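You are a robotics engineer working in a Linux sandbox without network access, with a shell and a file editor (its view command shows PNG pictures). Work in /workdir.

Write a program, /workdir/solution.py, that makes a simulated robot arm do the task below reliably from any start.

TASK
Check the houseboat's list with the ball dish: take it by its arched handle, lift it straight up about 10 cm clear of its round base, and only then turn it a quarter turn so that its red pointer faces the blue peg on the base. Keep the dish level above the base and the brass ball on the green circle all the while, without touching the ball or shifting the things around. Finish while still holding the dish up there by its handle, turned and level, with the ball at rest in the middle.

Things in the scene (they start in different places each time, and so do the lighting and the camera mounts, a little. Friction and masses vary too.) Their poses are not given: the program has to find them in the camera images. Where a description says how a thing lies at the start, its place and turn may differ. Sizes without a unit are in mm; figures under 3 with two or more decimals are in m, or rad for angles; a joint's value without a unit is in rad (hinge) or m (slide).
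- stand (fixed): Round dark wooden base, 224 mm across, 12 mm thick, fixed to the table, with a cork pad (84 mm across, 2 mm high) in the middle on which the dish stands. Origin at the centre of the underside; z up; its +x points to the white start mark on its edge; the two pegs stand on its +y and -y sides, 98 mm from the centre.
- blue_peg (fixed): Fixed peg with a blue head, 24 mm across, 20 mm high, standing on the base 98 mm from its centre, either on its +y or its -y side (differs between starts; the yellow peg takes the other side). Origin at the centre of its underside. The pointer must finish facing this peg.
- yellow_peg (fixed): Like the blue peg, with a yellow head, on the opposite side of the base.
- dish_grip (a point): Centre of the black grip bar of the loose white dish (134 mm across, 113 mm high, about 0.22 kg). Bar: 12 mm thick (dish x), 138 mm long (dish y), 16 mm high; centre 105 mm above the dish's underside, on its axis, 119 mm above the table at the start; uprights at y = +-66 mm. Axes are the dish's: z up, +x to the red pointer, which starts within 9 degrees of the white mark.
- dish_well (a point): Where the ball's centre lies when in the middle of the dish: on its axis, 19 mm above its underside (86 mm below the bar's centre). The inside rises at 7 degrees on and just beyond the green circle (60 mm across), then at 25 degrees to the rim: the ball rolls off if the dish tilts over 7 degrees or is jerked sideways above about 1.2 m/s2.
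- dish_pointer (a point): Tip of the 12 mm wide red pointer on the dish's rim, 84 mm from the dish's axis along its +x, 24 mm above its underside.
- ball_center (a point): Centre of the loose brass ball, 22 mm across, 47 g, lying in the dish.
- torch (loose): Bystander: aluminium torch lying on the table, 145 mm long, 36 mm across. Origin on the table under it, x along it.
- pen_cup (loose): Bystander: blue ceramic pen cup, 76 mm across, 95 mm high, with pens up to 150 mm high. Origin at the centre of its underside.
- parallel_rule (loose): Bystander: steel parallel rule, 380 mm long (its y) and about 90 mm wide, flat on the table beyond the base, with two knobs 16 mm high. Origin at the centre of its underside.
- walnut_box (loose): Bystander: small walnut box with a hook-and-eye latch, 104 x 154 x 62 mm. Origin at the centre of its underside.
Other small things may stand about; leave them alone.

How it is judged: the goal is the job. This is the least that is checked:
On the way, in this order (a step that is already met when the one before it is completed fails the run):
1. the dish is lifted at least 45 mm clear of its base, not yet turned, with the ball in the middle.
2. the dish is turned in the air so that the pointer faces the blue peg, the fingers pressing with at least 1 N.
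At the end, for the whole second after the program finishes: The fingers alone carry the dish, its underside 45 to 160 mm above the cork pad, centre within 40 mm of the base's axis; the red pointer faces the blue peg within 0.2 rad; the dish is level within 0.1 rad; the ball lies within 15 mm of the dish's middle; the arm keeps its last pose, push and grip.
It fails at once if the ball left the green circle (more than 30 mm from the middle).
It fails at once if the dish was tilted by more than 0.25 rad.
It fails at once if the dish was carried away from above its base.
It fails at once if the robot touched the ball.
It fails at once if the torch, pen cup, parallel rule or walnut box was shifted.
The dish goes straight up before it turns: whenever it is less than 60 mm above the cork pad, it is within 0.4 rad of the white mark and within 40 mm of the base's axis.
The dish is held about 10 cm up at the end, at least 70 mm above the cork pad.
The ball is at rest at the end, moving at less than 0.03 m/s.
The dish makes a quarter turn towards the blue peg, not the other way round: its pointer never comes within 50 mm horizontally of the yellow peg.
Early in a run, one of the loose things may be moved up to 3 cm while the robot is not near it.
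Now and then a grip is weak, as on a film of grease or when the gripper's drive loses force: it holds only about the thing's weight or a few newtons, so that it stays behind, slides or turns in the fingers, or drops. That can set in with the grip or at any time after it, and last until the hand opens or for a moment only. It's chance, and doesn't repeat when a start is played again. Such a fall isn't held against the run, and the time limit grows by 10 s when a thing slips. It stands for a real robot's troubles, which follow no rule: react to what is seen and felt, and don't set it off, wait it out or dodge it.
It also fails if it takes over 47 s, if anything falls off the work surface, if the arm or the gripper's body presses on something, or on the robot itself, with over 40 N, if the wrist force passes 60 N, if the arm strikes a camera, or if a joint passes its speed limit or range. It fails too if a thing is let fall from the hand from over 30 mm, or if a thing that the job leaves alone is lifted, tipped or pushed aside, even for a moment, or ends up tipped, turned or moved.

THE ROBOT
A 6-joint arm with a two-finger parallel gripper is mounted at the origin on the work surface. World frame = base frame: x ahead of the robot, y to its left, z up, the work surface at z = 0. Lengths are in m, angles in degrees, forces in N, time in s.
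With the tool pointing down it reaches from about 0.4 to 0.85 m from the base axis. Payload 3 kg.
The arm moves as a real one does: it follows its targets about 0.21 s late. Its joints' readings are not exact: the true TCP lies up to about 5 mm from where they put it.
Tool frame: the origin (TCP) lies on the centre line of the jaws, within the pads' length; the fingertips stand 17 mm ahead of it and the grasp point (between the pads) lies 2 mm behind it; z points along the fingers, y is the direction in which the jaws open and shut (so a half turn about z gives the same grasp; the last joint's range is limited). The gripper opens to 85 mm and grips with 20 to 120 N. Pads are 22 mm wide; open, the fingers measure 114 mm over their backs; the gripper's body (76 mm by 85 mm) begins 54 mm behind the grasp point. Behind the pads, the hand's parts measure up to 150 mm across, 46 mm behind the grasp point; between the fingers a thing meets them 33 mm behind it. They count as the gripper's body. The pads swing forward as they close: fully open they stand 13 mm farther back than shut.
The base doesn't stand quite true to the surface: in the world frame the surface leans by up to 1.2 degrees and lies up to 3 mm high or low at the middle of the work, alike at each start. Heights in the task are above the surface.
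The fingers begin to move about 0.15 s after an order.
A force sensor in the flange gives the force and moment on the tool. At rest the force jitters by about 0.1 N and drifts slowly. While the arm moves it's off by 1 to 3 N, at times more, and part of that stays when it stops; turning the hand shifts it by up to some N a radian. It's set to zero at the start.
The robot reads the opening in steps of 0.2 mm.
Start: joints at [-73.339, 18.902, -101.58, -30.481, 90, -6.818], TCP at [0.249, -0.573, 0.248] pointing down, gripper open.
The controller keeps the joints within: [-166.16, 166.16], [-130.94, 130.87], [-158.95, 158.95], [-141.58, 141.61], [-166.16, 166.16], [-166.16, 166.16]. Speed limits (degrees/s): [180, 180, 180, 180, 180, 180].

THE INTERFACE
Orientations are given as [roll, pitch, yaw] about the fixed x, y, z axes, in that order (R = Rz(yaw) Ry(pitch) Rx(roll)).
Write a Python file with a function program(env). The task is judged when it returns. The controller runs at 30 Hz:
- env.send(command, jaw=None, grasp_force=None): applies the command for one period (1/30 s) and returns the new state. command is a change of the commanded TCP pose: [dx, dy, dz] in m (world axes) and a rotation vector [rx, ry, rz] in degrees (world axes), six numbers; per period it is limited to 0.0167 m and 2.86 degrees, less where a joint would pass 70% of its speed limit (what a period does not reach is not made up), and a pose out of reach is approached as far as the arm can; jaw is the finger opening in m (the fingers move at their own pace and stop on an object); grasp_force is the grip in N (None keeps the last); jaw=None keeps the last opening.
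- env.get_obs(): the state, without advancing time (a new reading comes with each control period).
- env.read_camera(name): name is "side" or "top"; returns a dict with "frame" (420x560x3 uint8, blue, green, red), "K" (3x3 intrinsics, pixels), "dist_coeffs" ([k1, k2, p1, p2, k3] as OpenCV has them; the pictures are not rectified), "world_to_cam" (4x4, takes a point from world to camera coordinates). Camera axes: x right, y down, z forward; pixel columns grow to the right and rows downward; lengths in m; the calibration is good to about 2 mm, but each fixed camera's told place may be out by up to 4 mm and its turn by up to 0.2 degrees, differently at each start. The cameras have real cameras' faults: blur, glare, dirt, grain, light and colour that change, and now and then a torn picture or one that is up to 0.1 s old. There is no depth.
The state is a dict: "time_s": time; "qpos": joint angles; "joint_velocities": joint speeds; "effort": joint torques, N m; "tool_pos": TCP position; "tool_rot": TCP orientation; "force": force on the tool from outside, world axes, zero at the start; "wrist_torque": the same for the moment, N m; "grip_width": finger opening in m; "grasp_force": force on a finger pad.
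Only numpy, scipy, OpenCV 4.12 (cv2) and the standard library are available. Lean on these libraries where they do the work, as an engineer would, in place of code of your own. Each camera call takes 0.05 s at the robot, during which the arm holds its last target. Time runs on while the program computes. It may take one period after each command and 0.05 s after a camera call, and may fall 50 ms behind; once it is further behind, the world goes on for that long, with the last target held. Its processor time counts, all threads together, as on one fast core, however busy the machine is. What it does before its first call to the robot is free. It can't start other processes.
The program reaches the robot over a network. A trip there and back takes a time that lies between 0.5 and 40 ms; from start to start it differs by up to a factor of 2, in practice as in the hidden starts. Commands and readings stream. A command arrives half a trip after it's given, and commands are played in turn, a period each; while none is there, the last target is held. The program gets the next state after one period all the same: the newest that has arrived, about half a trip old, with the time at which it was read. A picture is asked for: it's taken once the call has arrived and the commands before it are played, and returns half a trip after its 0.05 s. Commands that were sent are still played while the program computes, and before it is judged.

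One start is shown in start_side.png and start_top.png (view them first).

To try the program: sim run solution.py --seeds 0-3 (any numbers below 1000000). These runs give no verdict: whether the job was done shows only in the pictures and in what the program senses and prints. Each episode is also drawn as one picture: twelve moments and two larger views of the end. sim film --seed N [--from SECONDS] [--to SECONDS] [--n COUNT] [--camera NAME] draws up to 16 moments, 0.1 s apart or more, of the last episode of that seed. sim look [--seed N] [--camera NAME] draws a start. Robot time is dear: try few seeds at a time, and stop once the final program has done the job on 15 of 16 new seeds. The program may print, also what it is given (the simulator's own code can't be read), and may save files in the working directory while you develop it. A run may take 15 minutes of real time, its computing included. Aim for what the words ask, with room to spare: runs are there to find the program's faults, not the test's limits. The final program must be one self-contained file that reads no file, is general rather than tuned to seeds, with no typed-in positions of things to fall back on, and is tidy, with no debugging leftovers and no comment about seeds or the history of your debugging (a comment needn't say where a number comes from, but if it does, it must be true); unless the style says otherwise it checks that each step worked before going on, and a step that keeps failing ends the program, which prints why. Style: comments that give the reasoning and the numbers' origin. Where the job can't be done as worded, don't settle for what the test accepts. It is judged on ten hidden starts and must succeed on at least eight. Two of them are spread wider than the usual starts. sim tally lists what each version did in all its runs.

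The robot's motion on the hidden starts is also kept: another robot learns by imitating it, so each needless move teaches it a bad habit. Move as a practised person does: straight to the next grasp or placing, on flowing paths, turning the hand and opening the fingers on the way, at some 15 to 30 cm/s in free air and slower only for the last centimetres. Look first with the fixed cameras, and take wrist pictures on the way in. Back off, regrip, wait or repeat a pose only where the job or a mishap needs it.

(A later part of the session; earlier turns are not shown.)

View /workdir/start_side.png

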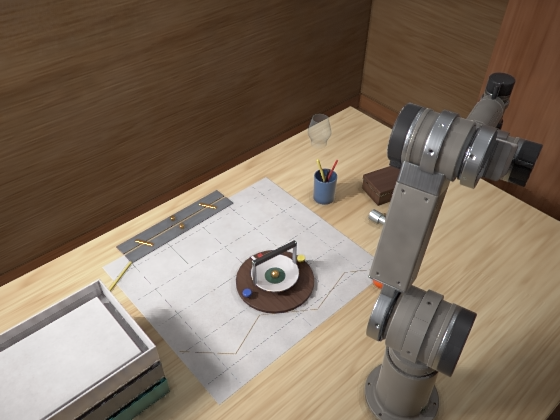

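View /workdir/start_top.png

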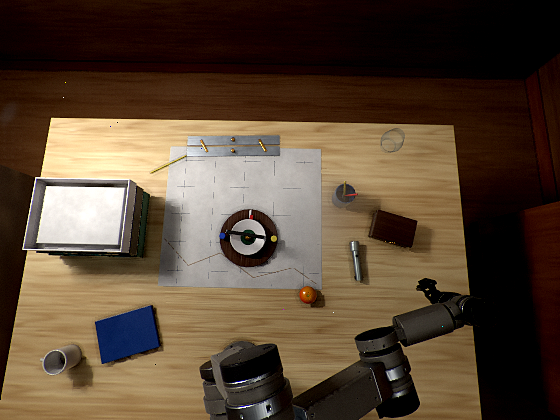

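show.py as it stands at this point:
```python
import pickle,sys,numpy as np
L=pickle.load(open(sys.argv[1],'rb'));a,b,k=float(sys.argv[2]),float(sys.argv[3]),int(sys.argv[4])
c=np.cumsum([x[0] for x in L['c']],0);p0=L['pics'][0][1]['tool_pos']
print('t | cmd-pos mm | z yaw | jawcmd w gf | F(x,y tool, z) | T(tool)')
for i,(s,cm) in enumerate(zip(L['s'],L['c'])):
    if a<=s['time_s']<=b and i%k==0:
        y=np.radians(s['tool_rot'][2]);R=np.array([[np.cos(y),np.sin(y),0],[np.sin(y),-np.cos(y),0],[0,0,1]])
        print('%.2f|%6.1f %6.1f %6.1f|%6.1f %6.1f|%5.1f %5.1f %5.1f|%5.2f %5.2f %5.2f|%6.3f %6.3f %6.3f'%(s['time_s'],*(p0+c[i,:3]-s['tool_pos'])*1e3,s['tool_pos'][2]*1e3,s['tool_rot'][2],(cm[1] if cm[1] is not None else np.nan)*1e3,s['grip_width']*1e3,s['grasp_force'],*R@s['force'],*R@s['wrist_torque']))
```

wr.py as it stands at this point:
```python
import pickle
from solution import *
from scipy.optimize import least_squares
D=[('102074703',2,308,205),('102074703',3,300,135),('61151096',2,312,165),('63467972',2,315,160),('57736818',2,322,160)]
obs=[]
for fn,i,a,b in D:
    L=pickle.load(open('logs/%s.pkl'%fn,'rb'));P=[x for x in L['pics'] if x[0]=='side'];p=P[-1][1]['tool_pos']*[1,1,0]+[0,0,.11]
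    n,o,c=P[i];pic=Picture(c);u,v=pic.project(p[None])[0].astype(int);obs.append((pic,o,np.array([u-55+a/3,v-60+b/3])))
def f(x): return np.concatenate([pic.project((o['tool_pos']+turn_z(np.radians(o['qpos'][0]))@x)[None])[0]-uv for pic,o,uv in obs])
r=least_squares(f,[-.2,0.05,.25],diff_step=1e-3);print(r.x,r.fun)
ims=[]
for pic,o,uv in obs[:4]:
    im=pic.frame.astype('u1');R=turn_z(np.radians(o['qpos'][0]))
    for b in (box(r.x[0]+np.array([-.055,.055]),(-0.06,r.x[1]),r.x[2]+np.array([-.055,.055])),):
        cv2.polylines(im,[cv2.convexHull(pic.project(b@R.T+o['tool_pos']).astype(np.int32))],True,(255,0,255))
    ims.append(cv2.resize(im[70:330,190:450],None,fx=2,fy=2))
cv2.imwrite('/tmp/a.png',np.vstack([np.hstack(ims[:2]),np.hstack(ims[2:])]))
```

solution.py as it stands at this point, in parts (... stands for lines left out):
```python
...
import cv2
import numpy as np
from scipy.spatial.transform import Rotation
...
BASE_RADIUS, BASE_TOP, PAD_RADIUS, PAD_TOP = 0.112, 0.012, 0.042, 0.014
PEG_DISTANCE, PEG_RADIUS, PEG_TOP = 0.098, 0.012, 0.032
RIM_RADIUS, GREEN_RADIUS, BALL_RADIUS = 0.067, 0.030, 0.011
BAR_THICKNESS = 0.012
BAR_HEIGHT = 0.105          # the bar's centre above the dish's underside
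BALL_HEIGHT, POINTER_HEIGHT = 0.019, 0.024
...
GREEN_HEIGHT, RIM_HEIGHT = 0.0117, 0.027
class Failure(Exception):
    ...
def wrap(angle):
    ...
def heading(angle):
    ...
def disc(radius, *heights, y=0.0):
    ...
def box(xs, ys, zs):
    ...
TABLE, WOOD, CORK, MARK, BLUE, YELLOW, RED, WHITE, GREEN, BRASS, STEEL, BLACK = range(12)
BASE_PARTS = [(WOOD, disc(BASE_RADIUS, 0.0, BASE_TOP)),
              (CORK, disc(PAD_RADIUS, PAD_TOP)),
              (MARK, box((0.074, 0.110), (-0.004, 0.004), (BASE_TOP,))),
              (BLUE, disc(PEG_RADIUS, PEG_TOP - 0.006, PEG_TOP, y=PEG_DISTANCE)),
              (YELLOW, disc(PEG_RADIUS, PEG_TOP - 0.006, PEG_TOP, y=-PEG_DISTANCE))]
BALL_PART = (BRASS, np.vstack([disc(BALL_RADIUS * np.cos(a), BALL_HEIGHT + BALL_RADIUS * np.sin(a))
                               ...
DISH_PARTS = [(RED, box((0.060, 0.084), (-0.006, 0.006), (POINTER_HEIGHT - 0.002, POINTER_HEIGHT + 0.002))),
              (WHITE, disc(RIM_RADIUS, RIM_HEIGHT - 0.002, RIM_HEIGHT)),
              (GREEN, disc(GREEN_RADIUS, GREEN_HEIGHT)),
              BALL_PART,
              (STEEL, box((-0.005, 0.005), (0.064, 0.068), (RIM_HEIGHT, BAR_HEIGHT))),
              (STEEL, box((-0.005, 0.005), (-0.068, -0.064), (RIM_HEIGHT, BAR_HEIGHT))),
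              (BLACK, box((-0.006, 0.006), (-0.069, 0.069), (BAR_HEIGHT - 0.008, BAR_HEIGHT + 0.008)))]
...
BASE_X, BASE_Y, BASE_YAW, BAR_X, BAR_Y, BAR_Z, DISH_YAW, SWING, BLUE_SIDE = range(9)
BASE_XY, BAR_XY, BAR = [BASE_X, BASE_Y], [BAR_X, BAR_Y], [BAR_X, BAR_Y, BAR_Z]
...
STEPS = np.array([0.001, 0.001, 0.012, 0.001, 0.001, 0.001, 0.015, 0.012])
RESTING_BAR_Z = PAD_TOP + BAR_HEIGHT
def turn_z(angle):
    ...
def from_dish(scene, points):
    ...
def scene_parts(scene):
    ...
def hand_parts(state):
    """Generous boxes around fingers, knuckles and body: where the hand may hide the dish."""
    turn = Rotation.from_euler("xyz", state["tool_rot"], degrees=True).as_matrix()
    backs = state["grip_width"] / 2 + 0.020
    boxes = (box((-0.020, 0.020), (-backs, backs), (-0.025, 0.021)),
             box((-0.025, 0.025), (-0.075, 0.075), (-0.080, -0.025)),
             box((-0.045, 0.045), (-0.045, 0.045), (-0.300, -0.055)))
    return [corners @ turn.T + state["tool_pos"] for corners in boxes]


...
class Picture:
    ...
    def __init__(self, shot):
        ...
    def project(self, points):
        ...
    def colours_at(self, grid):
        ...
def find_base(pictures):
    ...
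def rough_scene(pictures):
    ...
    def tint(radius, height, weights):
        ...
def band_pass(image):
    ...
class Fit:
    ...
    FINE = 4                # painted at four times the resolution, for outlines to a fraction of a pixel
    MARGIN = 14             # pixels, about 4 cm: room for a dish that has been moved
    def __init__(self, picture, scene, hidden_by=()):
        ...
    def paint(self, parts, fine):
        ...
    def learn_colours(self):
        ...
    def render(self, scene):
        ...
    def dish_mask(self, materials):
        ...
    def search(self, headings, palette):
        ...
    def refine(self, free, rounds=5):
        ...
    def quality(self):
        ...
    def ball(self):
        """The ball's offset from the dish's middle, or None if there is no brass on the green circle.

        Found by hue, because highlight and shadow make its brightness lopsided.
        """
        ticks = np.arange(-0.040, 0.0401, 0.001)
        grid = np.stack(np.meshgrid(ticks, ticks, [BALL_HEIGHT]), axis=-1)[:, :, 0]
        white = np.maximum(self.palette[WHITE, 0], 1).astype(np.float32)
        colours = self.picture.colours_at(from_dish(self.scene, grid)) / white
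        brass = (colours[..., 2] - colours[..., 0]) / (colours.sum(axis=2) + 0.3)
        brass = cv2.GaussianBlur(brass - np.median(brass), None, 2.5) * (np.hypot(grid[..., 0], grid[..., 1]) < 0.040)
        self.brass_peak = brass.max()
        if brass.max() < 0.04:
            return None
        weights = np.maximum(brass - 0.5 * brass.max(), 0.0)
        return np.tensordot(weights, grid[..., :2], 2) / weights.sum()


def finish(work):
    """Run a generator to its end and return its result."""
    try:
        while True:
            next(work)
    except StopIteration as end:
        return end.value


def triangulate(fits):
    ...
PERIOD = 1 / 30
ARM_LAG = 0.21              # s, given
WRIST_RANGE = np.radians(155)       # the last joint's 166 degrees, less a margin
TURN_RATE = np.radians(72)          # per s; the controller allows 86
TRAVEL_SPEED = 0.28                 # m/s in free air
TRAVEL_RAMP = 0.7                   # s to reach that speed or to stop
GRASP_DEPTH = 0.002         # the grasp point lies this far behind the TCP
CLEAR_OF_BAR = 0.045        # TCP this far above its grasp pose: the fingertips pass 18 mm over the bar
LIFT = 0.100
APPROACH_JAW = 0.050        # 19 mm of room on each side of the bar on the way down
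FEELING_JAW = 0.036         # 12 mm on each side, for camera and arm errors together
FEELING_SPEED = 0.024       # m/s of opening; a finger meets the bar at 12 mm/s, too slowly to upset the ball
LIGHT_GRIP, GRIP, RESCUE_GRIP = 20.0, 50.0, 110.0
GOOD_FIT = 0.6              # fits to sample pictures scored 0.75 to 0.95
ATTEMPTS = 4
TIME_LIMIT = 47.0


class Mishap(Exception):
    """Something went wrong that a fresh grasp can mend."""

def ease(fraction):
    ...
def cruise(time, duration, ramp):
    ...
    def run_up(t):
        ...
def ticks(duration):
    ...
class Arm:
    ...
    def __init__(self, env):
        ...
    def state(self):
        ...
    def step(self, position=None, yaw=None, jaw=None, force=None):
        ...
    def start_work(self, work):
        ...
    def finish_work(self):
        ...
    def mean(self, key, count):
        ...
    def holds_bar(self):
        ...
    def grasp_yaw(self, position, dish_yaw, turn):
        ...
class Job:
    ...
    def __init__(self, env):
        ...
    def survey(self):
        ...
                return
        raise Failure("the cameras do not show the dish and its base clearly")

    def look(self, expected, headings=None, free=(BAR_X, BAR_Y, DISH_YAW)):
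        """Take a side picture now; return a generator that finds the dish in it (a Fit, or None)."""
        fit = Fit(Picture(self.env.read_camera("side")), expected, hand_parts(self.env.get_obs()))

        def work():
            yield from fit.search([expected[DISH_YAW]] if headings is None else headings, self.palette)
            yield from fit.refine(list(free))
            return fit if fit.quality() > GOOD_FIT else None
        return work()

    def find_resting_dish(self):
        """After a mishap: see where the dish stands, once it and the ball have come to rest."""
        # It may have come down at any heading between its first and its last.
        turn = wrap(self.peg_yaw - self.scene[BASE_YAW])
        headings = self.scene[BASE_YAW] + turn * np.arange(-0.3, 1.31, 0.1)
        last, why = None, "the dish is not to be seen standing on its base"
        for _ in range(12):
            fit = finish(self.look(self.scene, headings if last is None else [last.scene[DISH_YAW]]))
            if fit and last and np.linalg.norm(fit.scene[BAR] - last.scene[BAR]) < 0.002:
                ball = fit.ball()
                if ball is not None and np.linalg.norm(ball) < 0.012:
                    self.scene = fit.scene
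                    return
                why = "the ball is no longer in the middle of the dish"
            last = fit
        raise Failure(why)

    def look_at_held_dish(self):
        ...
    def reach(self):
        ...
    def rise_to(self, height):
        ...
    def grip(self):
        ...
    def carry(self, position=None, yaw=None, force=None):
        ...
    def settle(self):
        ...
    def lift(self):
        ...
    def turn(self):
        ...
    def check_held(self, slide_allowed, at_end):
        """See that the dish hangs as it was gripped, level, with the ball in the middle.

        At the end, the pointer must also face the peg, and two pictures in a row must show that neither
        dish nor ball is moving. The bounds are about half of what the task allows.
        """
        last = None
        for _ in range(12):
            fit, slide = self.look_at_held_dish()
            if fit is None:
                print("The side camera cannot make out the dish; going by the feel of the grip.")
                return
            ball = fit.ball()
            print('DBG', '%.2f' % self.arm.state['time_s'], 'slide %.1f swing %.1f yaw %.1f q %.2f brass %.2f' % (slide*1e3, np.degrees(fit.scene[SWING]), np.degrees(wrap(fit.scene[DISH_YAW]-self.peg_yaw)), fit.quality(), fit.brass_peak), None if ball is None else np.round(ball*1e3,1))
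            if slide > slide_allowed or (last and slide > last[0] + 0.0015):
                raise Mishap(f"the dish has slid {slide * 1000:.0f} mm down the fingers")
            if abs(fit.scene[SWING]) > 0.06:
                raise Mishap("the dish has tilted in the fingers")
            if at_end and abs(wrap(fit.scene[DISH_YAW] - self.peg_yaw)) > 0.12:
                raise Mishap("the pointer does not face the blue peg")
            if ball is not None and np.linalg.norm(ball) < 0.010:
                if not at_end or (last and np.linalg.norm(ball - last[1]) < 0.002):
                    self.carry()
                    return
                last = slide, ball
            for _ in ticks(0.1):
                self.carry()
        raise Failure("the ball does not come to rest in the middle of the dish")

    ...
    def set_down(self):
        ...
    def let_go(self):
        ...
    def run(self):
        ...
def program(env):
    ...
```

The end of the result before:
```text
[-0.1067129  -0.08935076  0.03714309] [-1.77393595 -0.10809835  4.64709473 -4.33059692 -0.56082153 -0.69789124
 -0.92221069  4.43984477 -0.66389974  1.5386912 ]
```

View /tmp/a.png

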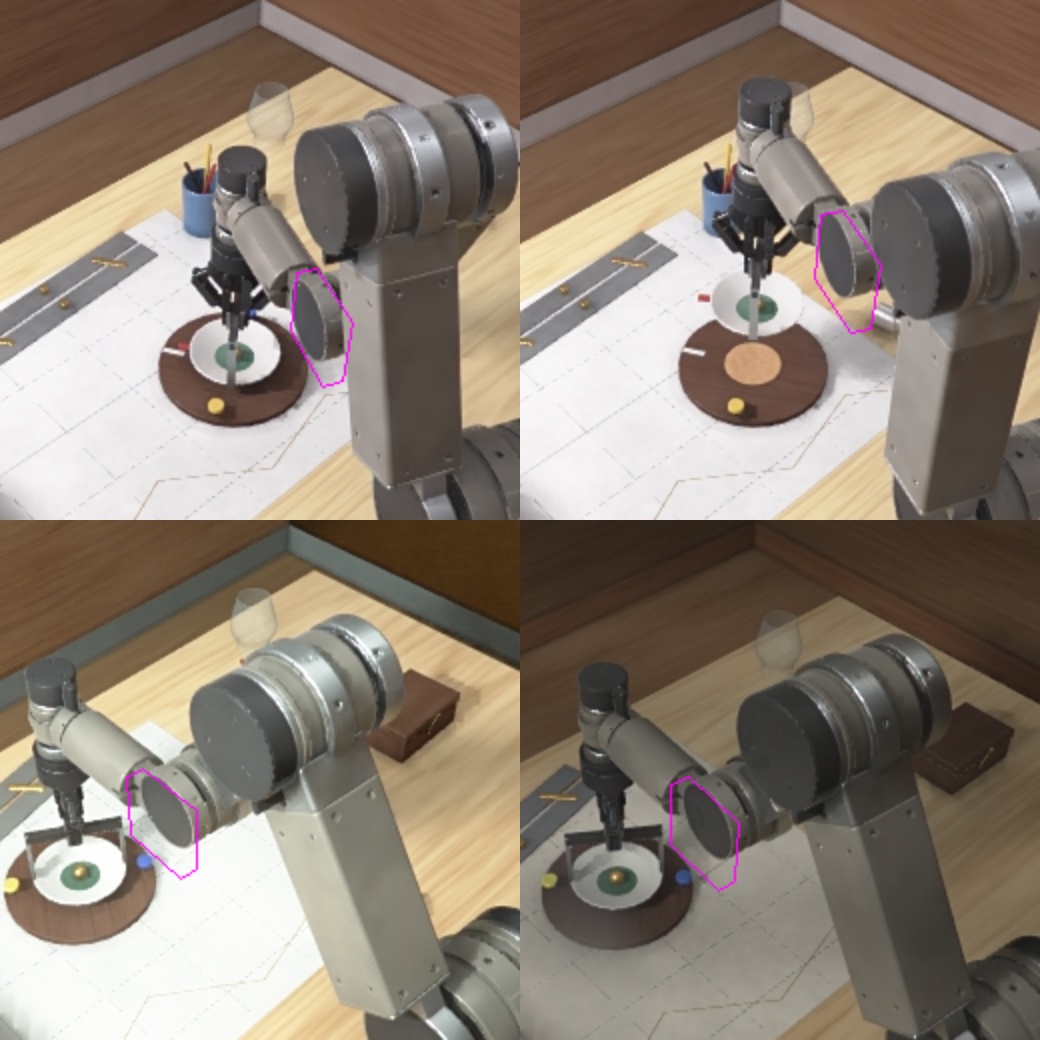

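```bash
cd /workdir; sed -i 's/^r=least_squares.*/r=least_squares(lambda x:np.r_[f(x),1e3*(x[1]-0.04)],[-.2,0.04,.25],diff_step=1e-3);print(r.x,r.fun)/; s/(-0.06,r.x\[1\])/(-0.10,0.045)/; s/\[-.055,.055\]/[-.05,.05]/g' wr.py; python3 wr.py
```

View /tmp/a.png

```text
[-0.27453689  0.03537542  0.23867072] [-12.42499797  -0.13928731  -5.77731323 -11.73895264   0.72463989
  -0.15679932   1.12216187   4.02128092  10.92777507   7.74367778
  -4.62458058]
```

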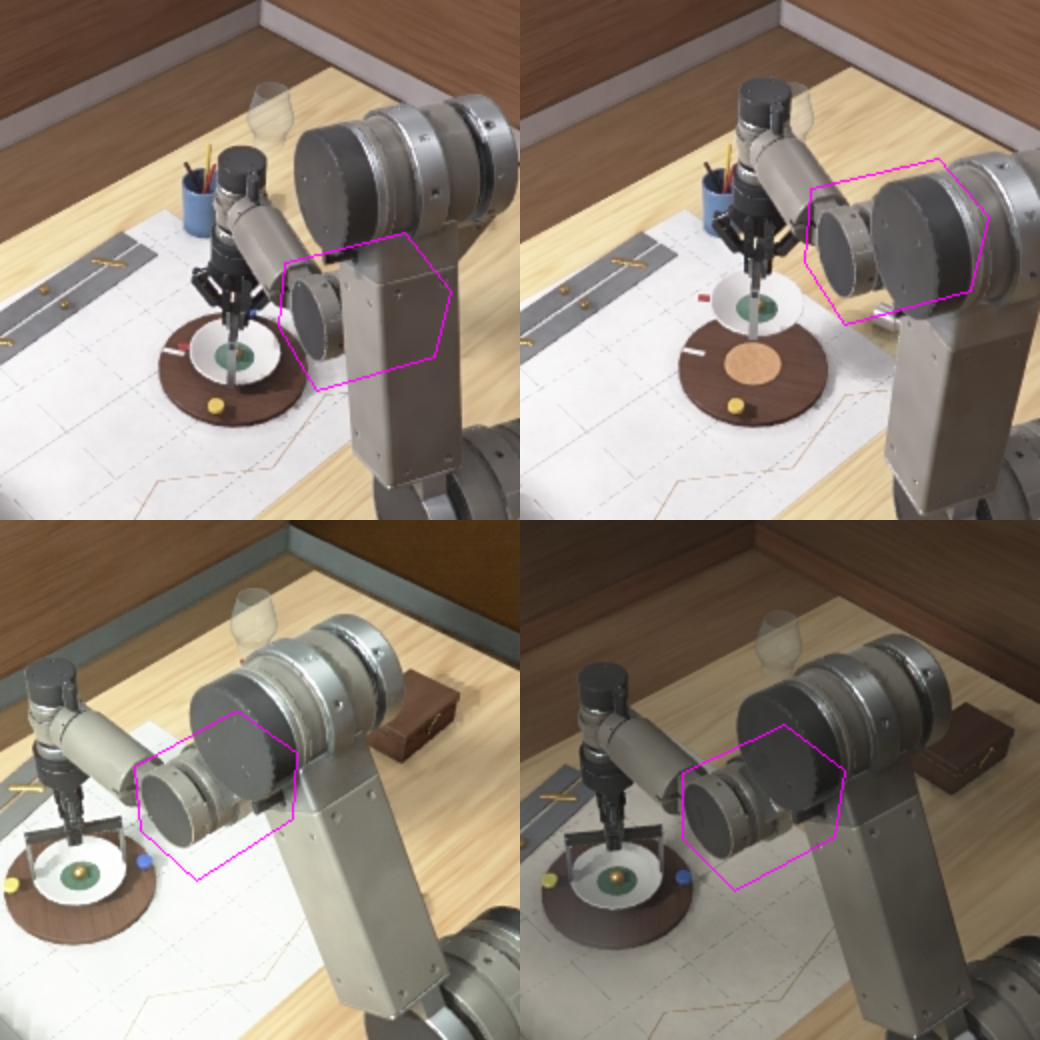

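```bash
cd /workdir; python3 - <<'E'
s=open('solution.py').read()
def rep(a,b):
    global s
    assert s.count(a)==1,a
    s=s.replace(a,b)
rep('''"""Generous boxes around fingers, knuckles and body: where the hand may hide the dish."""''','''"""Generous boxes around fingers, knuckles, body and wrist: where the robot may hide the dish."""''')
rep('''    return [corners @ turn.T + state["tool_pos"] for corners in boxes]
''','''    # The wrist's housing, placed from side pictures, stands back from the hand in the arm's plane.
    wrist = box((-0.32, -0.225), (-0.10, 0.04), (0.20, 0.29)) @ turn_z(np.radians(state["qpos"][0])).T
    return [corners + state["tool_pos"] for corners in [wrist] + [corners @ turn.T for corners in boxes]]
''')
a=s.index('        ticks = np.arange(-0.040');b=s.index('def finish(work)')
s=s[:a]+'''        offsets = np.arange(-0.040, 0.0401, 0.001)
        grid = np.stack(np.meshgrid(offsets, offsets, [BALL_HEIGHT]), axis=-1)[:, :, 0]
        colours = self.picture.colours_at(from_dish(self.scene, grid)) / np.maximum(self.palette[WHITE, 0], 1)
        brass = (colours[..., 2] - colours[..., 0]) / (colours.sum(axis=2) + 0.3)
        brass = cv2.GaussianBlur(brass - np.median(brass), None, 2.5)
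        brass *= np.hypot(grid[..., 0], grid[..., 1]) < 0.040
        self.brass_peak = brass.max()
        if brass.max() > 0.10:      # in full view the ball scored 0.15 to 0.21 in sample pictures
            weights = np.maximum(brass - 0.5 * brass.max(), 0.0)
            return np.tensordot(weights, grid[..., :2], 2) / weights.sum()
        # Little brass shows. If an upright or the robot hides much of the middle, that is where it is.
        parts = scene_parts(self.scene)
        whole = self.paint([part for part in parts if part[0] == BRASS], 1) == BRASS
        in_view = (self.paint(parts, 1) == BRASS) & self.clear
        if in_view.sum() < 0.8 * whole.sum():
            return np.zeros(2)
        return None


'''+s[b:]
# keep a weak but unhidden signal usable
rep('''        if brass.max() > 0.10:      # in full view the ball scored 0.15 to 0.21 in sample pictures
            weights = np.maximum(brass - 0.5 * brass.max(), 0.0)
            return np.tensordot(weights, grid[..., :2], 2) / weights.sum()
        # Little brass shows. If an upright or the robot hides much of the middle, that is where it is.
        parts = scene_parts(self.scene)
        whole = self.paint([part for part in parts if part[0] == BRASS], 1) == BRASS
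        in_view = (self.paint(parts, 1) == BRASS) & self.clear
        if in_view.sum() < 0.8 * whole.sum():
            return np.zeros(2)
        return None
''','''        # In full view the ball scored 0.15 to 0.21 in sample pictures. If much less brass shows while an
        # upright or the robot hides part of the middle, the ball is taken to lie behind that.
        parts = scene_parts(self.scene)
        whole = self.paint([part for part in parts if part[0] == BRASS], 1) == BRASS
        in_view = (self.paint(parts, 1) == BRASS) & self.clear
        if brass.max() < 0.12 and in_view.sum() < 0.8 * whole.sum():
            return np.zeros(2)
        if brass.max() < 0.05:
            return None
        weights = np.maximum(brass - 0.5 * brass.max(), 0.0)
        return np.tensordot(weights, grid[..., :2], 2) / weights.sum()
''')
rep('''        def work():
''','''        def work():
            if fit.dish_mask(fit.paint(scene_parts(expected), 1)).sum() < 500:      # about a third of it
                return None
''')
rep("np.linalg.norm(ball) < 0.010","np.linalg.norm(ball) < BALL_IN_MIDDLE")
rep("np.linalg.norm(ball) < 0.012","np.linalg.norm(ball) < BALL_IN_MIDDLE")
rep("ATTEMPTS = 4","BALL_IN_MIDDLE = 0.012      # the task allows 15 mm; a partly hidden ball reads up to 7 mm off\nATTEMPTS = 4")
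rep("abs(fit.scene[SWING]) > 0.06","abs(fit.scene[SWING]) > 0.07")
rep("The bounds are about half of what the task allows.","The bounds lie between the fit's errors and what the task allows.")
open('solution.py','w').write(s)
E
cat > inject.py <<'E'

_p0=program
def program(env):
    class W:
        z=0;yaw=0;on=False;done=False;n=0;zg=None;yg=0
        def send(s,c,jaw=None,grasp_force=None):
            s.z+=c[2];s.yaw+=c[5]
            if jaw==0 and s.zg is None: s.zg=s.z;s.yg=s.yaw;s.z0=env.get_obs()['tool_pos'][2]
            fake={}
            if s.zg is not None and not s.done:
                if MODE==1:
                    if abs(s.yaw-s.yg)>50:s.on=True
                    if jaw>0.013:s.done=True
                    elif s.on:fake={'grasp_force':2.}
                if MODE in(2,3) and s.z>s.zg+1e-5:
                    h=env.get_obs()['tool_pos'][2]-s.z0
                    if MODE==2:
                        if h<0.035: jaw=0.016;fake={'grasp_force':20.,'grip_width':0.0115}
                        else: s.done=True
                    else:
                        s.done=True
                        for i in range(8):env.send([0]*6,jaw=0.014)
                        for i in range(10):env.send([0,0,.001,0,0,0])
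                        for i in range(15):env.send([0]*6)
                        for i in range(12):env.send([0]*6,jaw=max(0.014-i*.0008,0))
                        s.debt=0.01
            if getattr(s,'debt',0)>0 and c[2]>0:
                c=list(c);d=min(c[2]/2,s.debt);c[2]-=d;s.debt-=d
            return {**env.send(c,jaw=jaw,grasp_force=grasp_force),**fake}
        def get_obs(s):return env.get_obs()
        def read_camera(s,n):
            r=env.read_camera(n);s.n+=1
            if MODE==4 and s.n<=2:
                T=np.eye(4);T[:2,3]=[0.02,-0.02];r={**r,'world_to_cam':r['world_to_cam']@T}
            return r
    _p0(W())
E
for m in 1 2 3 4; do (cat solution.py; echo MODE=$m; cat inject.py logwrap.py) > dev.py; sim run dev.py --seeds $((11+m)); done
```

```text
seed 12: ran (20.38 s, 0.43 s of it while the program computed)
  peaks (forces smoothed over 0.04 s; joint_speed as a share of its limit): {'wrist_N': 12.87, 'joint_speed': 0.41}
  printed:
    DBG 8.12 slide -0.1 swing -0.2 yaw 89.7 q 0.82 brass 0.19 [-1.8 -1.6]
    At 9.3 s the grip went slack.
    DBG 16.37 slide -0.3 swing -0.6 yaw 90.8 q 0.80 brass 0.19 [-1.9 -1.3]
    DBG 18.69 slide -0.0 swing -1.2 yaw 0.2 q 0.88 brass 0.18 [ 3. -0.]
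    DBG 18.92 slide 0.2 swing -1.0 yaw 0.3 q 0.87 brass 0.18 [2.9 0.1]
    Done: the dish is held up, level, with its pointer towards the blue peg.
    LOG logs/66163410.pkl
seed 12 drawn, picture: /workdir/pics/film_29_12.png
1 run
seed 13: ran (21.56 s, 0.77 s of it while the program computed)
  peaks (forces smoothed over 0.04 s; joint_speed as a share of its limit): {'wrist_N': 3.73, 'joint_speed': 0.4}
  printed:
    At 7.0 s the dish slipped out of the fingers.
    DBG 11.57 slide 6.0 swing -0.1 yaw -78.2 q 0.70 brass 0.19 [-1.5 -0.7]
    At 11.6 s the dish has slid 6 mm down the fingers.
    DBG 17.72 slide 0.1 swing -0.1 yaw -78.6 q 0.73 brass 0.20 [-0.6 -0.7]
    DBG 19.88 slide -1.5 swing 1.5 yaw 0.9 q 0.85 brass 0.15 [ 3.4 -1.7]
    DBG 20.10 slide -1.5 swing 1.4 yaw 0.9 q 0.85 brass 0.16 [ 3.3 -1.3]
    Done: the dish is held up, level, with its pointer towards the blue peg.
    LOG logs/55347155.pkl
seed 13 drawn, picture: /workdir/pics/film_30_13.png
1 run
seed 14: ran (18.79 s, 0.45 s of it while the program computed)
  peaks (forces smoothed over 0.04 s; joint_speed as a share of its limit): {'wrist_N': 4.65, 'joint_speed': 0.4}
  printed:
    DBG 8.76 slide 8.6 swing 0.3 yaw -89.2 q 0.82 brass 0.15 [-2.6 -0.3]
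    At 8.8 s the dish has slid 9 mm down the fingers.
    DBG 14.94 slide 0.5 swing 0.3 yaw -88.1 q 0.81 brass 0.16 [-2.3 -1. ]
    DBG 17.17 slide 3.3 swing 0.4 yaw -0.1 q 0.79 brass 0.16 [-0.2  1.6]
    DBG 17.38 slide 3.5 swing 0.2 yaw -0.1 q 0.79 brass 0.16 [-0.1  1.8]
    Done: the dish is held up, level, with its pointer towards the blue peg.
    LOG logs/69907793.pkl
seed 14 drawn, picture: /workdir/pics/film_31_14.png
1 run
seed 15: ran (11.84 s, 0.42 s of it while the program computed)
  peaks (forces smoothed over 0.04 s; joint_speed as a share of its limit): {'wrist_N': 4.96, 'joint_speed': 0.41}
  printed:
    The dish has been moved; aiming again.
    DBG 7.87 slide 0.3 swing -0.9 yaw 83.4 q 0.79 brass 0.20 [-0.6 -0.2]
    DBG 10.10 slide -1.9 swing -0.7 yaw 0.1 q 0.81 brass 0.20 [ 2.7 -1.1]
    DBG 10.37 slide -2.5 swing -0.8 yaw 0.3 q 0.79 brass 0.21 [ 2.6 -1.2]
    Done: the dish is held up, level, with its pointer towards the blue peg.
    LOG logs/57601337.pkl
seed 15 drawn, picture: /workdir/pics/film_32_15.png
1 run
```

```bash
cd /workdir; python3 show.py logs/55347155.pkl 6.5 15.5 3; cat > crops2.py <<'E'
import pickle,sys
from solution import *
L=pickle.load(open(sys.argv[1],'rb'));P=[x for x in L['pics'] if x[0]=='side'];p=P[-1][1]['tool_pos']*[1,1,0]+[0,0,.11];r=[]
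for n,o,c in P[:15]:
    u,v=Picture(c).project(p[None])[0].astype(int);im=cv2.resize(c['frame'][v-60:v+65,u-55:u+55],(330,375),interpolation=2);cv2.putText(im,'%.1f'%o['time_s'],(3,20),0,.7,(0,0,255),2);r.append(im)
while len(r)%5:r.append(r[0]*0)
cv2.imwrite('/tmp/a.png',np.vstack([np.hstack(r[i:i+5]) for i in range(0,len(r),5)]))
E
python3 crops2.py logs/55347155.pkl
```

View /tmp/a.png

```text
t | cmd-pos mm | z yaw | jawcmd w gf | F(x,y tool, z) | T(tool)
6.53|   0.5   -1.0    8.3| 116.1 -108.6| 16.0  16.0   0.0|-3.36 -1.27  0.21| 0.013 -0.018 -0.032
6.62|   1.4   -0.9   17.4| 115.9 -108.6| 16.0  16.0   0.0|-3.04 -0.95 -1.19|-0.004 -0.001 -0.030
6.72|   1.0   -1.0   22.8| 122.3 -108.6| 16.0  16.0   0.0|-1.44 -0.94 -0.89| 0.014 -0.002 -0.032
6.83|   0.4   -0.5   26.4| 132.4 -108.6| 16.0  16.0   0.0|-2.90 -0.64  0.38| 0.005 -0.017 -0.020
6.92|  -0.0   -0.0   28.8| 144.4 -108.7| 16.0  16.0   0.0|-3.25  0.05 -0.83| 0.005 -0.002 -0.037
7.03|  -0.2    0.1   29.5| 157.3 -108.7|  0.0  16.0   0.0|-2.09 -2.33 -0.35|-0.001  0.000 -0.043
7.12|  -0.3    0.1   16.1| 170.7 -108.7| 17.2  16.0   0.0|-2.99 -0.53  0.47| 0.007 -0.002 -0.043
7.22|  -0.3    0.1    6.8| 180.0 -108.6| 22.4  15.9   0.0|-3.23 -0.45  0.24| 0.010  0.009 -0.028
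7.33|  -0.2    0.1    2.7| 184.2 -108.6| 29.7  18.9   0.0|-2.76 -1.05 -0.25| 0.011  0.006 -0.032
7.42|  -0.0    0.1    0.9| 185.9 -108.6| 34.8  25.1   0.0|-2.80 -1.01 -0.08| 0.000  0.006 -0.031
7.53|  -0.0    0.1    0.2| 186.7 -108.6| 36.0  32.2   0.0|-2.90 -1.27  0.50| 0.004  0.000 -0.032
7.94|  -0.7    0.2   -1.5| 187.4 -108.6| 38.7  36.1   0.0|-3.06 -1.21  0.01| 0.005  0.001 -0.030
8.04|  -2.6    0.5   -7.2| 187.4 -108.6| 47.3  36.4   0.0|-3.00 -1.12 -0.03| 0.003 -0.008 -0.036
8.14|  -3.4    0.5  -18.6| 187.6 -108.0| 50.0  41.7   0.0|-2.99 -1.67  0.07| 0.046 -0.025 -0.029
8.24|  -3.8    0.5  -31.3| 185.2 -107.3| 50.0  49.3   0.0|-2.78 -0.84  1.33| 0.009 -0.020 -0.022
8.34|  -2.5    0.6  -34.9| 173.2 -106.9| 50.0  49.9   0.0|-3.33 -0.39  0.03|-0.014 -0.006 -0.034
8.44|  -2.4    0.6  -34.0| 159.6 -106.7| 41.9  49.9   0.0|-4.02 -1.91  1.05| 0.007 -0.029 -0.031
8.54|  -2.3    0.6  -27.6| 145.7 -106.6| 36.1  47.8   0.0|-3.27 -0.92  0.12| 0.005 -0.032 -0.033
8.64|  -2.2    0.6  -18.1| 134.2 -106.6| 36.0  39.2   0.0|-3.47 -1.91  0.85| 0.011 -0.034 -0.026
8.74|  -1.7    0.6   -9.7| 125.7 -106.6| 34.4  36.1   0.0|-2.19 -1.16  0.87| 0.003 -0.031 -0.035
8.84|  -1.1    0.6   -4.9| 120.9 -106.6| 32.0  35.6   0.0|-2.86 -0.76  0.55| 0.010 -0.026 -0.022
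8.94|  -0.7    0.7   -2.7| 118.6 -106.6| 29.6  33.2   0.0|-2.81 -0.96  0.08| 0.002 -0.029 -0.038
9.04|  -0.5    0.7   -1.6| 117.6 -106.6| 27.2  30.9   0.0|-3.13 -1.36  0.57| 0.008 -0.024 -0.045
9.14|  -0.4    0.7   -1.1| 117.1 -106.6| 24.8  28.6   0.0|-2.80 -1.18  0.76| 0.002 -0.031 -0.036
9.24|  -0.3    0.7   -0.9| 116.8 -106.6| 22.4  26.1   0.0|-2.91 -0.98  0.18|-0.004 -0.019 -0.028
9.34|  -0.3    0.7   -0.7| 116.7 -106.6| 20.0  23.7   0.0|-2.80 -1.02  0.16| 0.002 -0.016 -0.027
9.44|  -0.2    0.7   -0.7| 116.6 -106.6| 17.6  21.4   0.0|-2.86 -0.96 -0.10| 0.002 -0.018 -0.029
9.54|  -0.2    0.7   -0.6| 116.6 -106.6| 15.2  18.9   0.0|-2.49 -0.93 -0.02| 0.002 -0.016 -0.022
9.64|  -0.2    0.7   -0.6| 116.6 -106.6| 12.8  16.5   0.2|-2.70 -1.46  0.24| 0.084 -0.029 -0.040
9.74|  -0.2    0.7   -0.6| 116.6 -106.6| 10.4  14.0   0.5|-3.00 -1.86  0.88| 0.167 -0.067 -0.045
9.84|  -0.3    0.7   -0.6| 116.6 -106.6|  8.0  11.9  11.7|-2.82 -1.46  3.42| 0.158 -0.063 -0.035
9.94|  -0.3    0.7   -0.7| 116.6 -106.6|  0.0  11.7  19.7|-3.14 -1.59  3.52| 0.238 -0.056 -0.024
10.11|  -0.3    0.7   -0.3| 116.6 -106.6|  0.0  11.7  19.5|-2.68 -1.81  1.45| 0.274 -0.002 -0.042
10.21|  -0.3    0.7    2.2| 116.6 -106.6|  0.0  11.7  19.5|-2.91 -1.87  1.38| 0.273 -0.005 -0.040
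10.31|  -0.3    0.7    7.8| 116.6 -106.6|  0.0  11.7  19.5|-2.76 -1.62  1.31| 0.277  0.005 -0.041
10.41|   0.2    0.8   16.3| 117.0 -106.6|  0.0  11.5  28.3|-2.44 -1.53 -1.95| 0.163 -0.029 -0.022
10.51|   2.2    0.9   24.1| 121.0 -106.6|  0.0  11.2  41.8|-2.26 -0.60 -2.38| 0.004  0.010 -0.032
10.61|   2.8    0.9   29.0| 129.7 -106.6|  0.0  10.9  48.6|-1.90 -0.95 -3.44|-0.022  0.018 -0.025
10.71|   1.7    0.9   30.6| 142.5 -106.6|  0.0  10.9  48.7|-3.75 -1.26 -2.90| 0.041 -0.013 -0.022
10.81|   1.4    0.8   31.3| 155.5 -106.6|  0.0  10.9  48.7|-3.62 -0.96 -3.95| 0.007  0.003 -0.029
10.91|   1.3    0.8   29.6| 169.0 -106.6|  0.0  10.9  48.7|-3.50 -1.79 -2.34| 0.028 -0.001 -0.036
11.01|   1.2    0.8   25.5| 182.0 -106.6|  0.0  10.9  48.7|-2.98 -0.35 -3.60| 0.012  0.005 -0.030
11.11|   1.2    0.8   19.7| 193.4 -106.6|  0.0  10.9  48.7|-2.82 -0.65 -2.66| 0.016  0.018 -0.021
11.21|   0.9    0.8   12.7| 202.8 -106.6|  0.0  10.9  48.7|-3.29 -1.43 -3.30| 0.018  0.003 -0.022
11.31|   0.4    0.8    6.3| 209.6 -106.6|  0.0  10.9  48.7|-3.61 -1.11 -2.44| 0.026  0.008 -0.035
11.41|   0.2    0.8    2.6| 213.4 -106.6|  0.0  10.9  48.7|-2.81 -1.23 -2.15| 0.023  0.011 -0.021
11.51|   0.1    0.8    0.9| 215.0 -106.6|  0.0  10.9  48.7|-2.85 -0.35 -2.97| 0.013  0.003 -0.012
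11.77|  -0.1    0.8   -0.3| 216.2 -106.6|  0.0  10.9  51.1|-2.49 -0.82 -3.23| 0.020  0.014 -0.021
11.87|  -0.1    0.8   -0.4| 216.4 -106.6|  0.0  10.9  51.1|-2.69 -0.86 -3.04| 0.022  0.018 -0.026
11.97|  -0.2    0.8   -0.5| 216.5 -106.6|  0.0  10.9  51.1|-2.27 -1.03 -3.16| 0.014  0.018 -0.033
12.18|  -0.1    0.1   -0.8| 216.5 -106.5|  0.0  10.9  51.1|-2.08 -0.83 -3.02| 0.023  0.006 -0.026
12.28|  -0.1   -0.0   -4.0| 216.5 -106.5|  0.0  10.9  51.1|-2.39 -0.98 -2.73| 0.012  0.013 -0.023
12.38|  -0.1   -0.0  -12.3| 216.5 -106.5|  0.0  10.9  51.1|-2.45 -0.95 -3.11| 0.011  0.006 -0.026
12.48|  -1.8   -0.1  -26.3| 217.2 -106.5|  0.0  10.9  51.1|-3.50 -1.94 -0.16| 0.105 -0.025 -0.018
12.58|  -2.4   -0.1  -34.5| 209.0 -106.5|  0.0  10.9  51.0|-2.82 -1.51 -2.29| 0.015 -0.023 -0.044
12.68|  -2.0   -0.1  -37.8| 195.2 -106.5|  0.0  10.9  51.0|-2.32 -0.89 -1.77|-0.008 -0.002 -0.029
12.78|  -2.2   -0.1  -37.4| 180.2 -106.5|  0.0  10.9  51.0|-3.47 -1.20 -2.10|-0.008 -0.019 -0.035
12.88|  -2.3   -0.1  -32.1| 164.7 -106.5|  0.0  10.9  51.0|-3.27 -1.62 -2.81| 0.019 -0.016 -0.032
12.98|  -2.3   -0.1  -23.4| 151.0 -106.5|  0.0  10.9  51.0|-3.85 -0.83 -1.96|-0.009 -0.018 -0.031
13.08|  -2.1   -0.1  -14.1| 140.8 -106.5|  0.0  10.9  51.0|-2.19 -0.93 -1.71| 0.020 -0.022 -0.018
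13.18|  -1.4   -0.1   -8.2| 134.0 -106.5|  0.0  10.9  51.0|-2.17 -0.98 -2.84|-0.003 -0.011 -0.027
13.28|  -0.9   -0.1   -5.4| 130.2 -106.5|  0.0  10.9  51.0|-2.50 -1.33 -1.79| 0.016 -0.034 -0.033
13.38|  -0.6   -0.0   -4.1| 127.9 -106.5|  0.0  10.9  51.0|-2.78 -1.12 -2.48|-0.000 -0.016 -0.048
13.48|  -0.4   -0.0   -3.4| 126.2 -106.5|  0.0  10.9  51.0|-2.69 -0.92 -2.12| 0.021 -0.022 -0.036
13.58|  -0.3   -0.0   -2.1| 124.9 -106.5|  0.0  10.9  51.0|-2.85 -0.69 -2.43| 0.022 -0.024 -0.031
13.68|  -0.2   -0.0   -1.3| 124.0 -106.5|  0.0  10.9  51.0|-2.75 -0.82 -1.56| 0.021 -0.027 -0.028
13.78|  -0.1   -0.0   -0.9| 123.6 -106.5| 10.9  10.9  51.0|-2.83 -1.07 -1.88| 0.014 -0.023 -0.030
13.88|  -0.2   -0.0   -0.8| 123.5 -106.5| 13.9  10.9  51.1|-2.91 -0.51 -1.50|-0.013 -0.024 -0.034
13.98|  -0.1   -0.0   -0.7| 123.5 -106.5| 21.9  11.9  11.4|-2.98 -0.99 -1.88| 0.018 -0.028 -0.027
14.08|  -0.1   -0.0   -0.7| 123.4 -106.5| 30.7  16.5   0.0|-2.63 -0.65  0.52|-0.001 -0.037 -0.030
14.18|  -0.2   -0.0   -0.7| 123.5 -106.5| 35.5  25.2   0.0|-2.88 -0.88  0.83| 0.000 -0.028 -0.019
14.49|  -0.2   -0.0   -0.7| 123.5 -106.5| 36.0  36.1   0.0|-3.23 -1.15  0.60| 0.003 -0.019 -0.025
14.59|  -1.4    0.5   -2.6| 123.5 -106.5| 36.0  36.1   0.0|-3.01 -1.06  0.51| 0.009 -0.019 -0.033
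14.69|  -2.9    1.2   -5.7| 123.2 -106.5| 36.0  36.1   0.0|-2.70 -1.26  0.39| 0.024 -0.014 -0.035
14.79|  -1.9    1.4   -4.8| 120.8 -106.4| 36.0  36.1   0.0|-2.30 -1.08  1.01|-0.004 -0.029 -0.037
14.89|  -1.0    1.4   -2.5| 118.5 -106.4| 34.4  36.1   0.0|-3.07 -0.50 -0.04| 0.002 -0.018 -0.021
14.99|  -0.6    1.4   -1.3| 117.3 -106.4| 32.0  35.6   0.0|-2.64 -0.83  0.45|-0.002 -0.017 -0.021
15.09|  -0.4    1.0   -0.8| 116.8 -106.3| 29.6  33.2   0.0|-2.65 -0.95  0.70| 0.008 -0.025 -0.028
15.19|  -0.2    0.5   -0.7| 116.7 -106.3| 27.2  30.9   0.0|-2.66 -0.59  0.15| 0.013 -0.021 -0.030
15.29|  -0.1    0.2   -0.6| 116.6 -106.2| 24.8  28.6   0.0|-3.36 -1.38  0.39| 0.009 -0.019 -0.040
15.39|  -0.1    0.1   -0.6| 116.6 -106.2| 22.4  26.1   0.0|-2.83 -1.33  0.26| 0.005 -0.022 -0.032
15.49|  -0.1    0.1   -0.6| 116.6 -106.2| 20.0  23.7   0.0|-3.01 -0.98  0.33| 0.009 -0.027 -0.032
```

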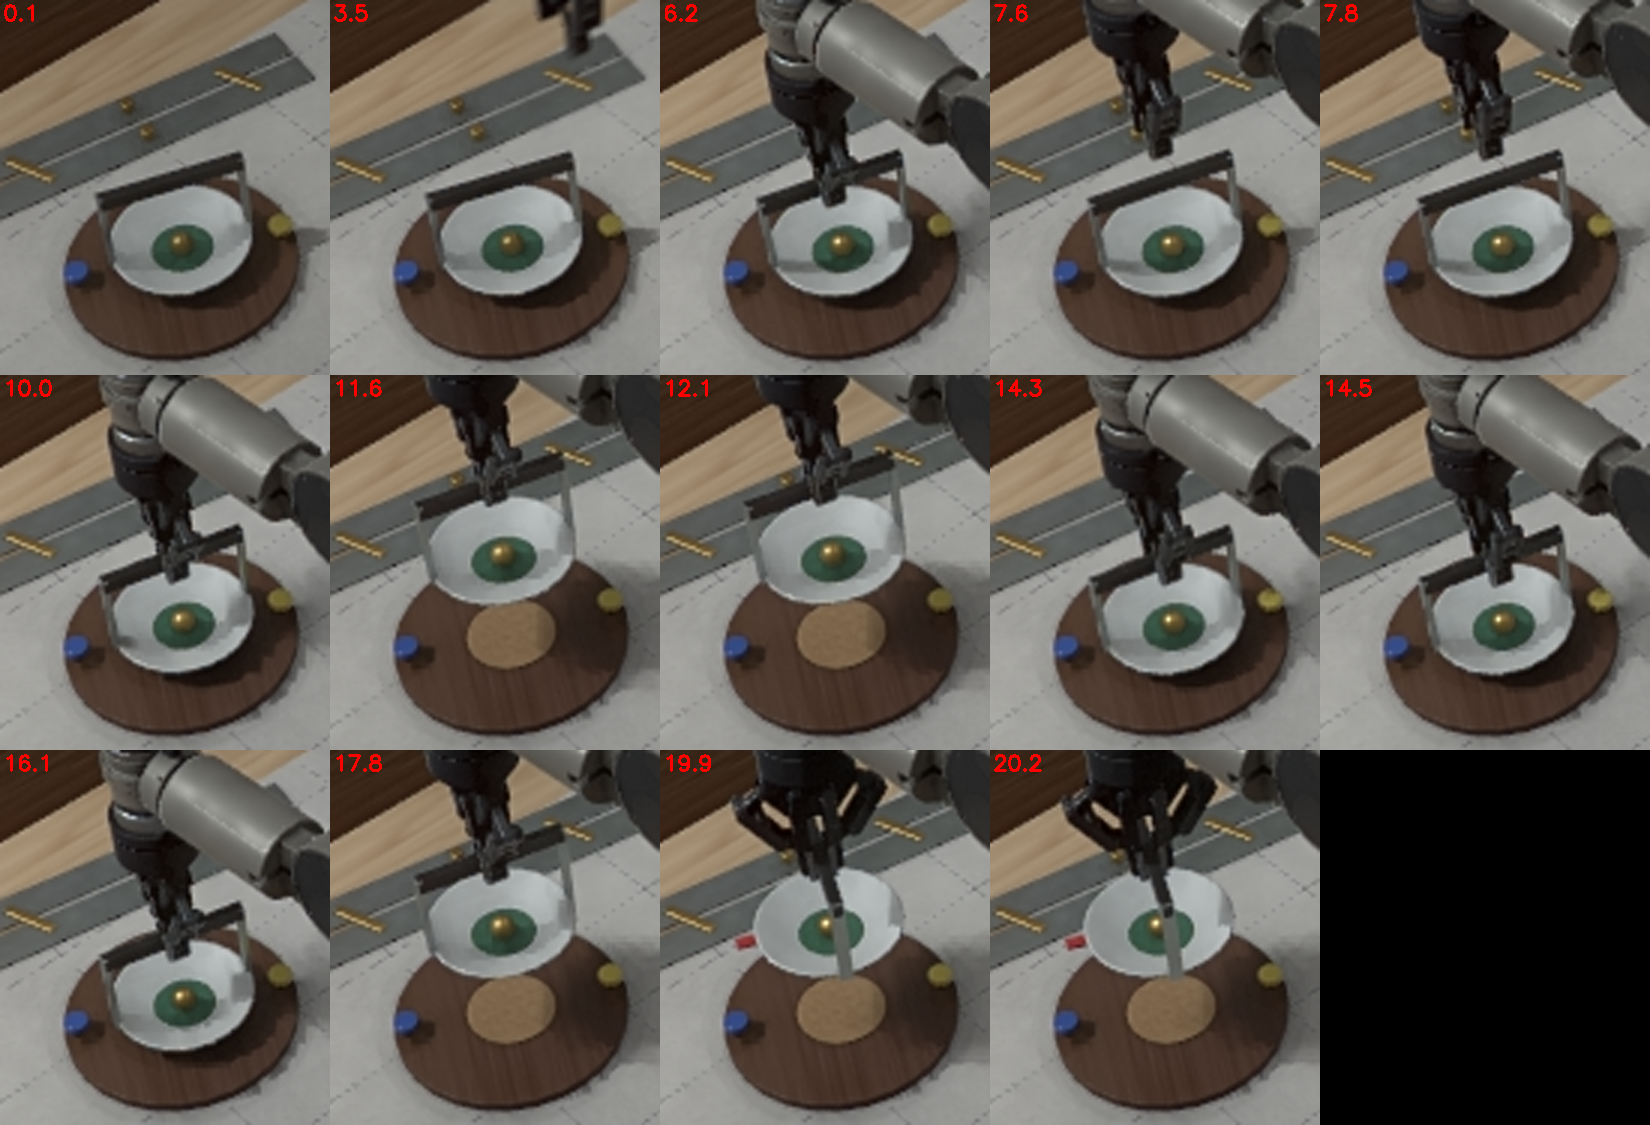

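```bash
cd /workdir; python3 show.py logs/66163410.pkl 9.1 10.4 4;python3 show.py logs/69907793.pkl 8.6 11.5 5; cat > rp.py <<'E'
import pickle,sys
from solution import *
np.set_printoptions(precision=1,suppress=True,linewidth=200)
sc=np.array([1e3,1e3,57.3,1e3,1e3,1e3,57.3,57.3,1])
L=pickle.load(open(sys.argv[1],'rb'))
class E:
    i=0
    def read_camera(s,n): s.i+=1;return L['pics'][s.i-1][2]
    def get_obs(s): return L['pics'][max(s.i-1,0)][1]
e=E();j=Job(e);j.survey();print(j.scene*sc)
while e.i<len(L['pics']):
    o=L['pics'][e.i][1];s=j.scene.copy()
    if o['grasp_force']>30: s[BAR_Z]+=.1
    f=finish(j.look(s));print('%.1f'%o['time_s'],o['tool_pos']*1e3,f and (f.scene*sc)[3:8],f and round(f.quality(),2))
E
python3 rp.py logs/55347155.pkl
```

```text
t | cmd-pos mm | z yaw | jawcmd w gf | F(x,y tool, z) | T(tool)
9.15|  -0.2    0.7   -0.5| 217.3   22.0|  0.0  11.0  48.9| 1.21  2.54 -3.96| 0.067 -0.034 -0.052
9.28|  -0.2    0.7   -0.5| 217.3   12.5|  0.0  11.0  48.9| 0.56  0.84 -2.90| 0.061 -0.029 -0.045
9.42|  -0.2    0.6   -0.5| 217.3    3.6|  0.0   9.9 108.5| 0.24  1.40 -2.65| 0.039 -0.050 -0.101
9.55|  -0.2    0.6   -0.5| 217.3    0.2|  0.0   9.9 108.5| 1.21  1.65 -2.54| 0.056 -0.040 -0.029
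9.68|  -0.2    0.7   -0.5| 217.3    2.8|  0.0   9.9 108.5| 1.22  1.55 -3.10| 0.040 -0.027 -0.046
9.82|  -0.2    0.7   -0.5| 217.3   10.0|  0.0   9.9 108.5| 1.04  1.27 -2.89| 0.044 -0.043 -0.096
9.95|  -0.2    0.6   -0.5| 217.3   18.9|  0.0   9.9 108.5| 0.87  1.43 -2.03| 0.025 -0.027 -0.024
10.08|  -0.2    0.6   -0.6| 217.3   28.3|  0.0   9.9 108.5| 0.92  2.24 -3.05| 0.044 -0.031 -0.029
10.22|  -0.2    0.6   -0.6| 217.3   37.8|  0.0   9.9 108.5| 1.36  2.29 -3.55| 0.056 -0.052 -0.111
10.35|  -0.2    0.6   -0.6| 217.3   45.7|  0.0   9.9 108.5| 1.03  2.09 -3.07| 0.065 -0.034 -0.037
t | cmd-pos mm | z yaw | jawcmd w gf | F(x,y tool, z) | T(tool)
8.62|  -0.1    0.0    1.1| 216.2  -49.7|  0.0  10.7  49.0| 0.05  0.03 -3.97|-0.016 -0.002 -0.001
8.93|  -0.0    0.0   -0.4| 217.6  -49.7|  0.0   9.0 110.1|-0.37 -0.02 -3.97|-0.008  0.003  0.002
9.10|  -0.0    0.0   -0.4| 217.7  -49.7|  0.0   9.0 110.2|-0.44 -0.10 -3.65|-0.002  0.012 -0.009
9.40|  -0.0    0.0   -1.3| 217.7  -49.7|  0.0   9.0 110.2|-0.31  0.10 -3.91|-0.017  0.010 -0.006
9.57|  -0.0    0.0  -12.4| 217.7  -49.7|  0.0   9.0 110.2|-0.25 -0.01 -3.75| 0.002  0.006  0.004
9.73|  -2.8    0.2  -33.3| 214.4  -49.7|  0.0   9.0 110.2| 0.11 -0.68 -1.27| 0.048  0.033 -0.015
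9.90|  -2.2    0.2  -38.1| 191.6  -49.7|  0.0   9.0 110.2|-0.73  0.51 -3.84|-0.009 -0.008  0.040
10.07|  -2.4    0.2  -31.1| 166.2  -49.7|  0.0   9.0 110.1| 0.87 -0.16 -3.90| 0.002 -0.010 -0.028
10.23|  -2.2    0.2  -15.7| 146.2  -49.7|  0.0   9.0 110.1|-0.28  0.31 -3.25| 0.015 -0.003  0.008
10.40|  -1.1    0.1   -6.5| 135.5  -49.7|  0.0   9.0 110.1| 0.21  0.37 -3.07|-0.009 -0.017 -0.010
10.57|  -0.6    0.1   -4.0| 131.3  -49.7|  0.0   9.0 110.1| 0.14 -0.35 -2.59| 0.008 -0.010 -0.016
10.73|  -0.3    0.0   -2.3| 128.8  -49.7|  0.0   9.0 110.1| 0.25 -0.26 -3.46|-0.008 -0.006  0.023
10.90|  -0.5    0.1   -1.5| 128.0  -49.7|  0.0   9.0 111.0|-1.90  0.79  3.18|-0.325 -0.285 -0.004
11.07|  -0.6    0.1    0.0| 128.0  -49.7| 12.3   9.0 111.2|-1.80  0.83  4.31|-0.385 -0.361 -0.007
11.23|  -0.6    0.1    0.0| 128.0  -49.7| 27.4  12.7   0.0|-0.04 -0.78  0.47| 0.029  0.024  0.001
11.40|  -0.6    0.1    0.0| 127.9  -49.7| 35.9  27.6   0.0|-0.03 -0.51  0.16|-0.001  0.002  0.005
[613.6 105.8 -25.9 614.  104.8 119.  -18.7   0.    1. ]
3.5 [627.2  26.7 249.1] [612.1 104.5 119.  -20.7   0. ] 0.87
6.2 [623.6 103.7 116.6] [611.3 105.1 119.  -16.8   0. ] 0.87
7.6 [623.7 102.6 186.9] [610.7 105.3 119.  -18.4   0. ] 0.86
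7.8 [623.8 102.6 187.3] [610.7 105.3 119.  -18.4   0. ] 0.87
10.0 [620.9 102.5 116.6] [609.2 105.4 119.  -15.9   0. ] 0.85
11.6 [620.6 102.4 215.9] [603.2 110.  219.  -16.    0. ] 0.68
12.1 [620.8 102.6 216.5] [603.9 109.6 219.  -16.    0. ] 0.68
14.3 [620.8 103.2 123.5] [607.9 106.6 119.  -16.2   0. ] 0.85
14.5 [620.8 103.2 123.5] [607.8 106.6 119.  -16.2   0. ] 0.86
16.1 [617.7 104.3 116.6] [605.8 107.1 119.  -16.4   0. ] 0.86
17.8 [617.4 104.3 215.9] [604.8 108.5 219.  -15.9   0. ] 0.72
19.9 [617.6 104.4 216.5] None None
20.2 [617.6 104.3 216.5] None None
```

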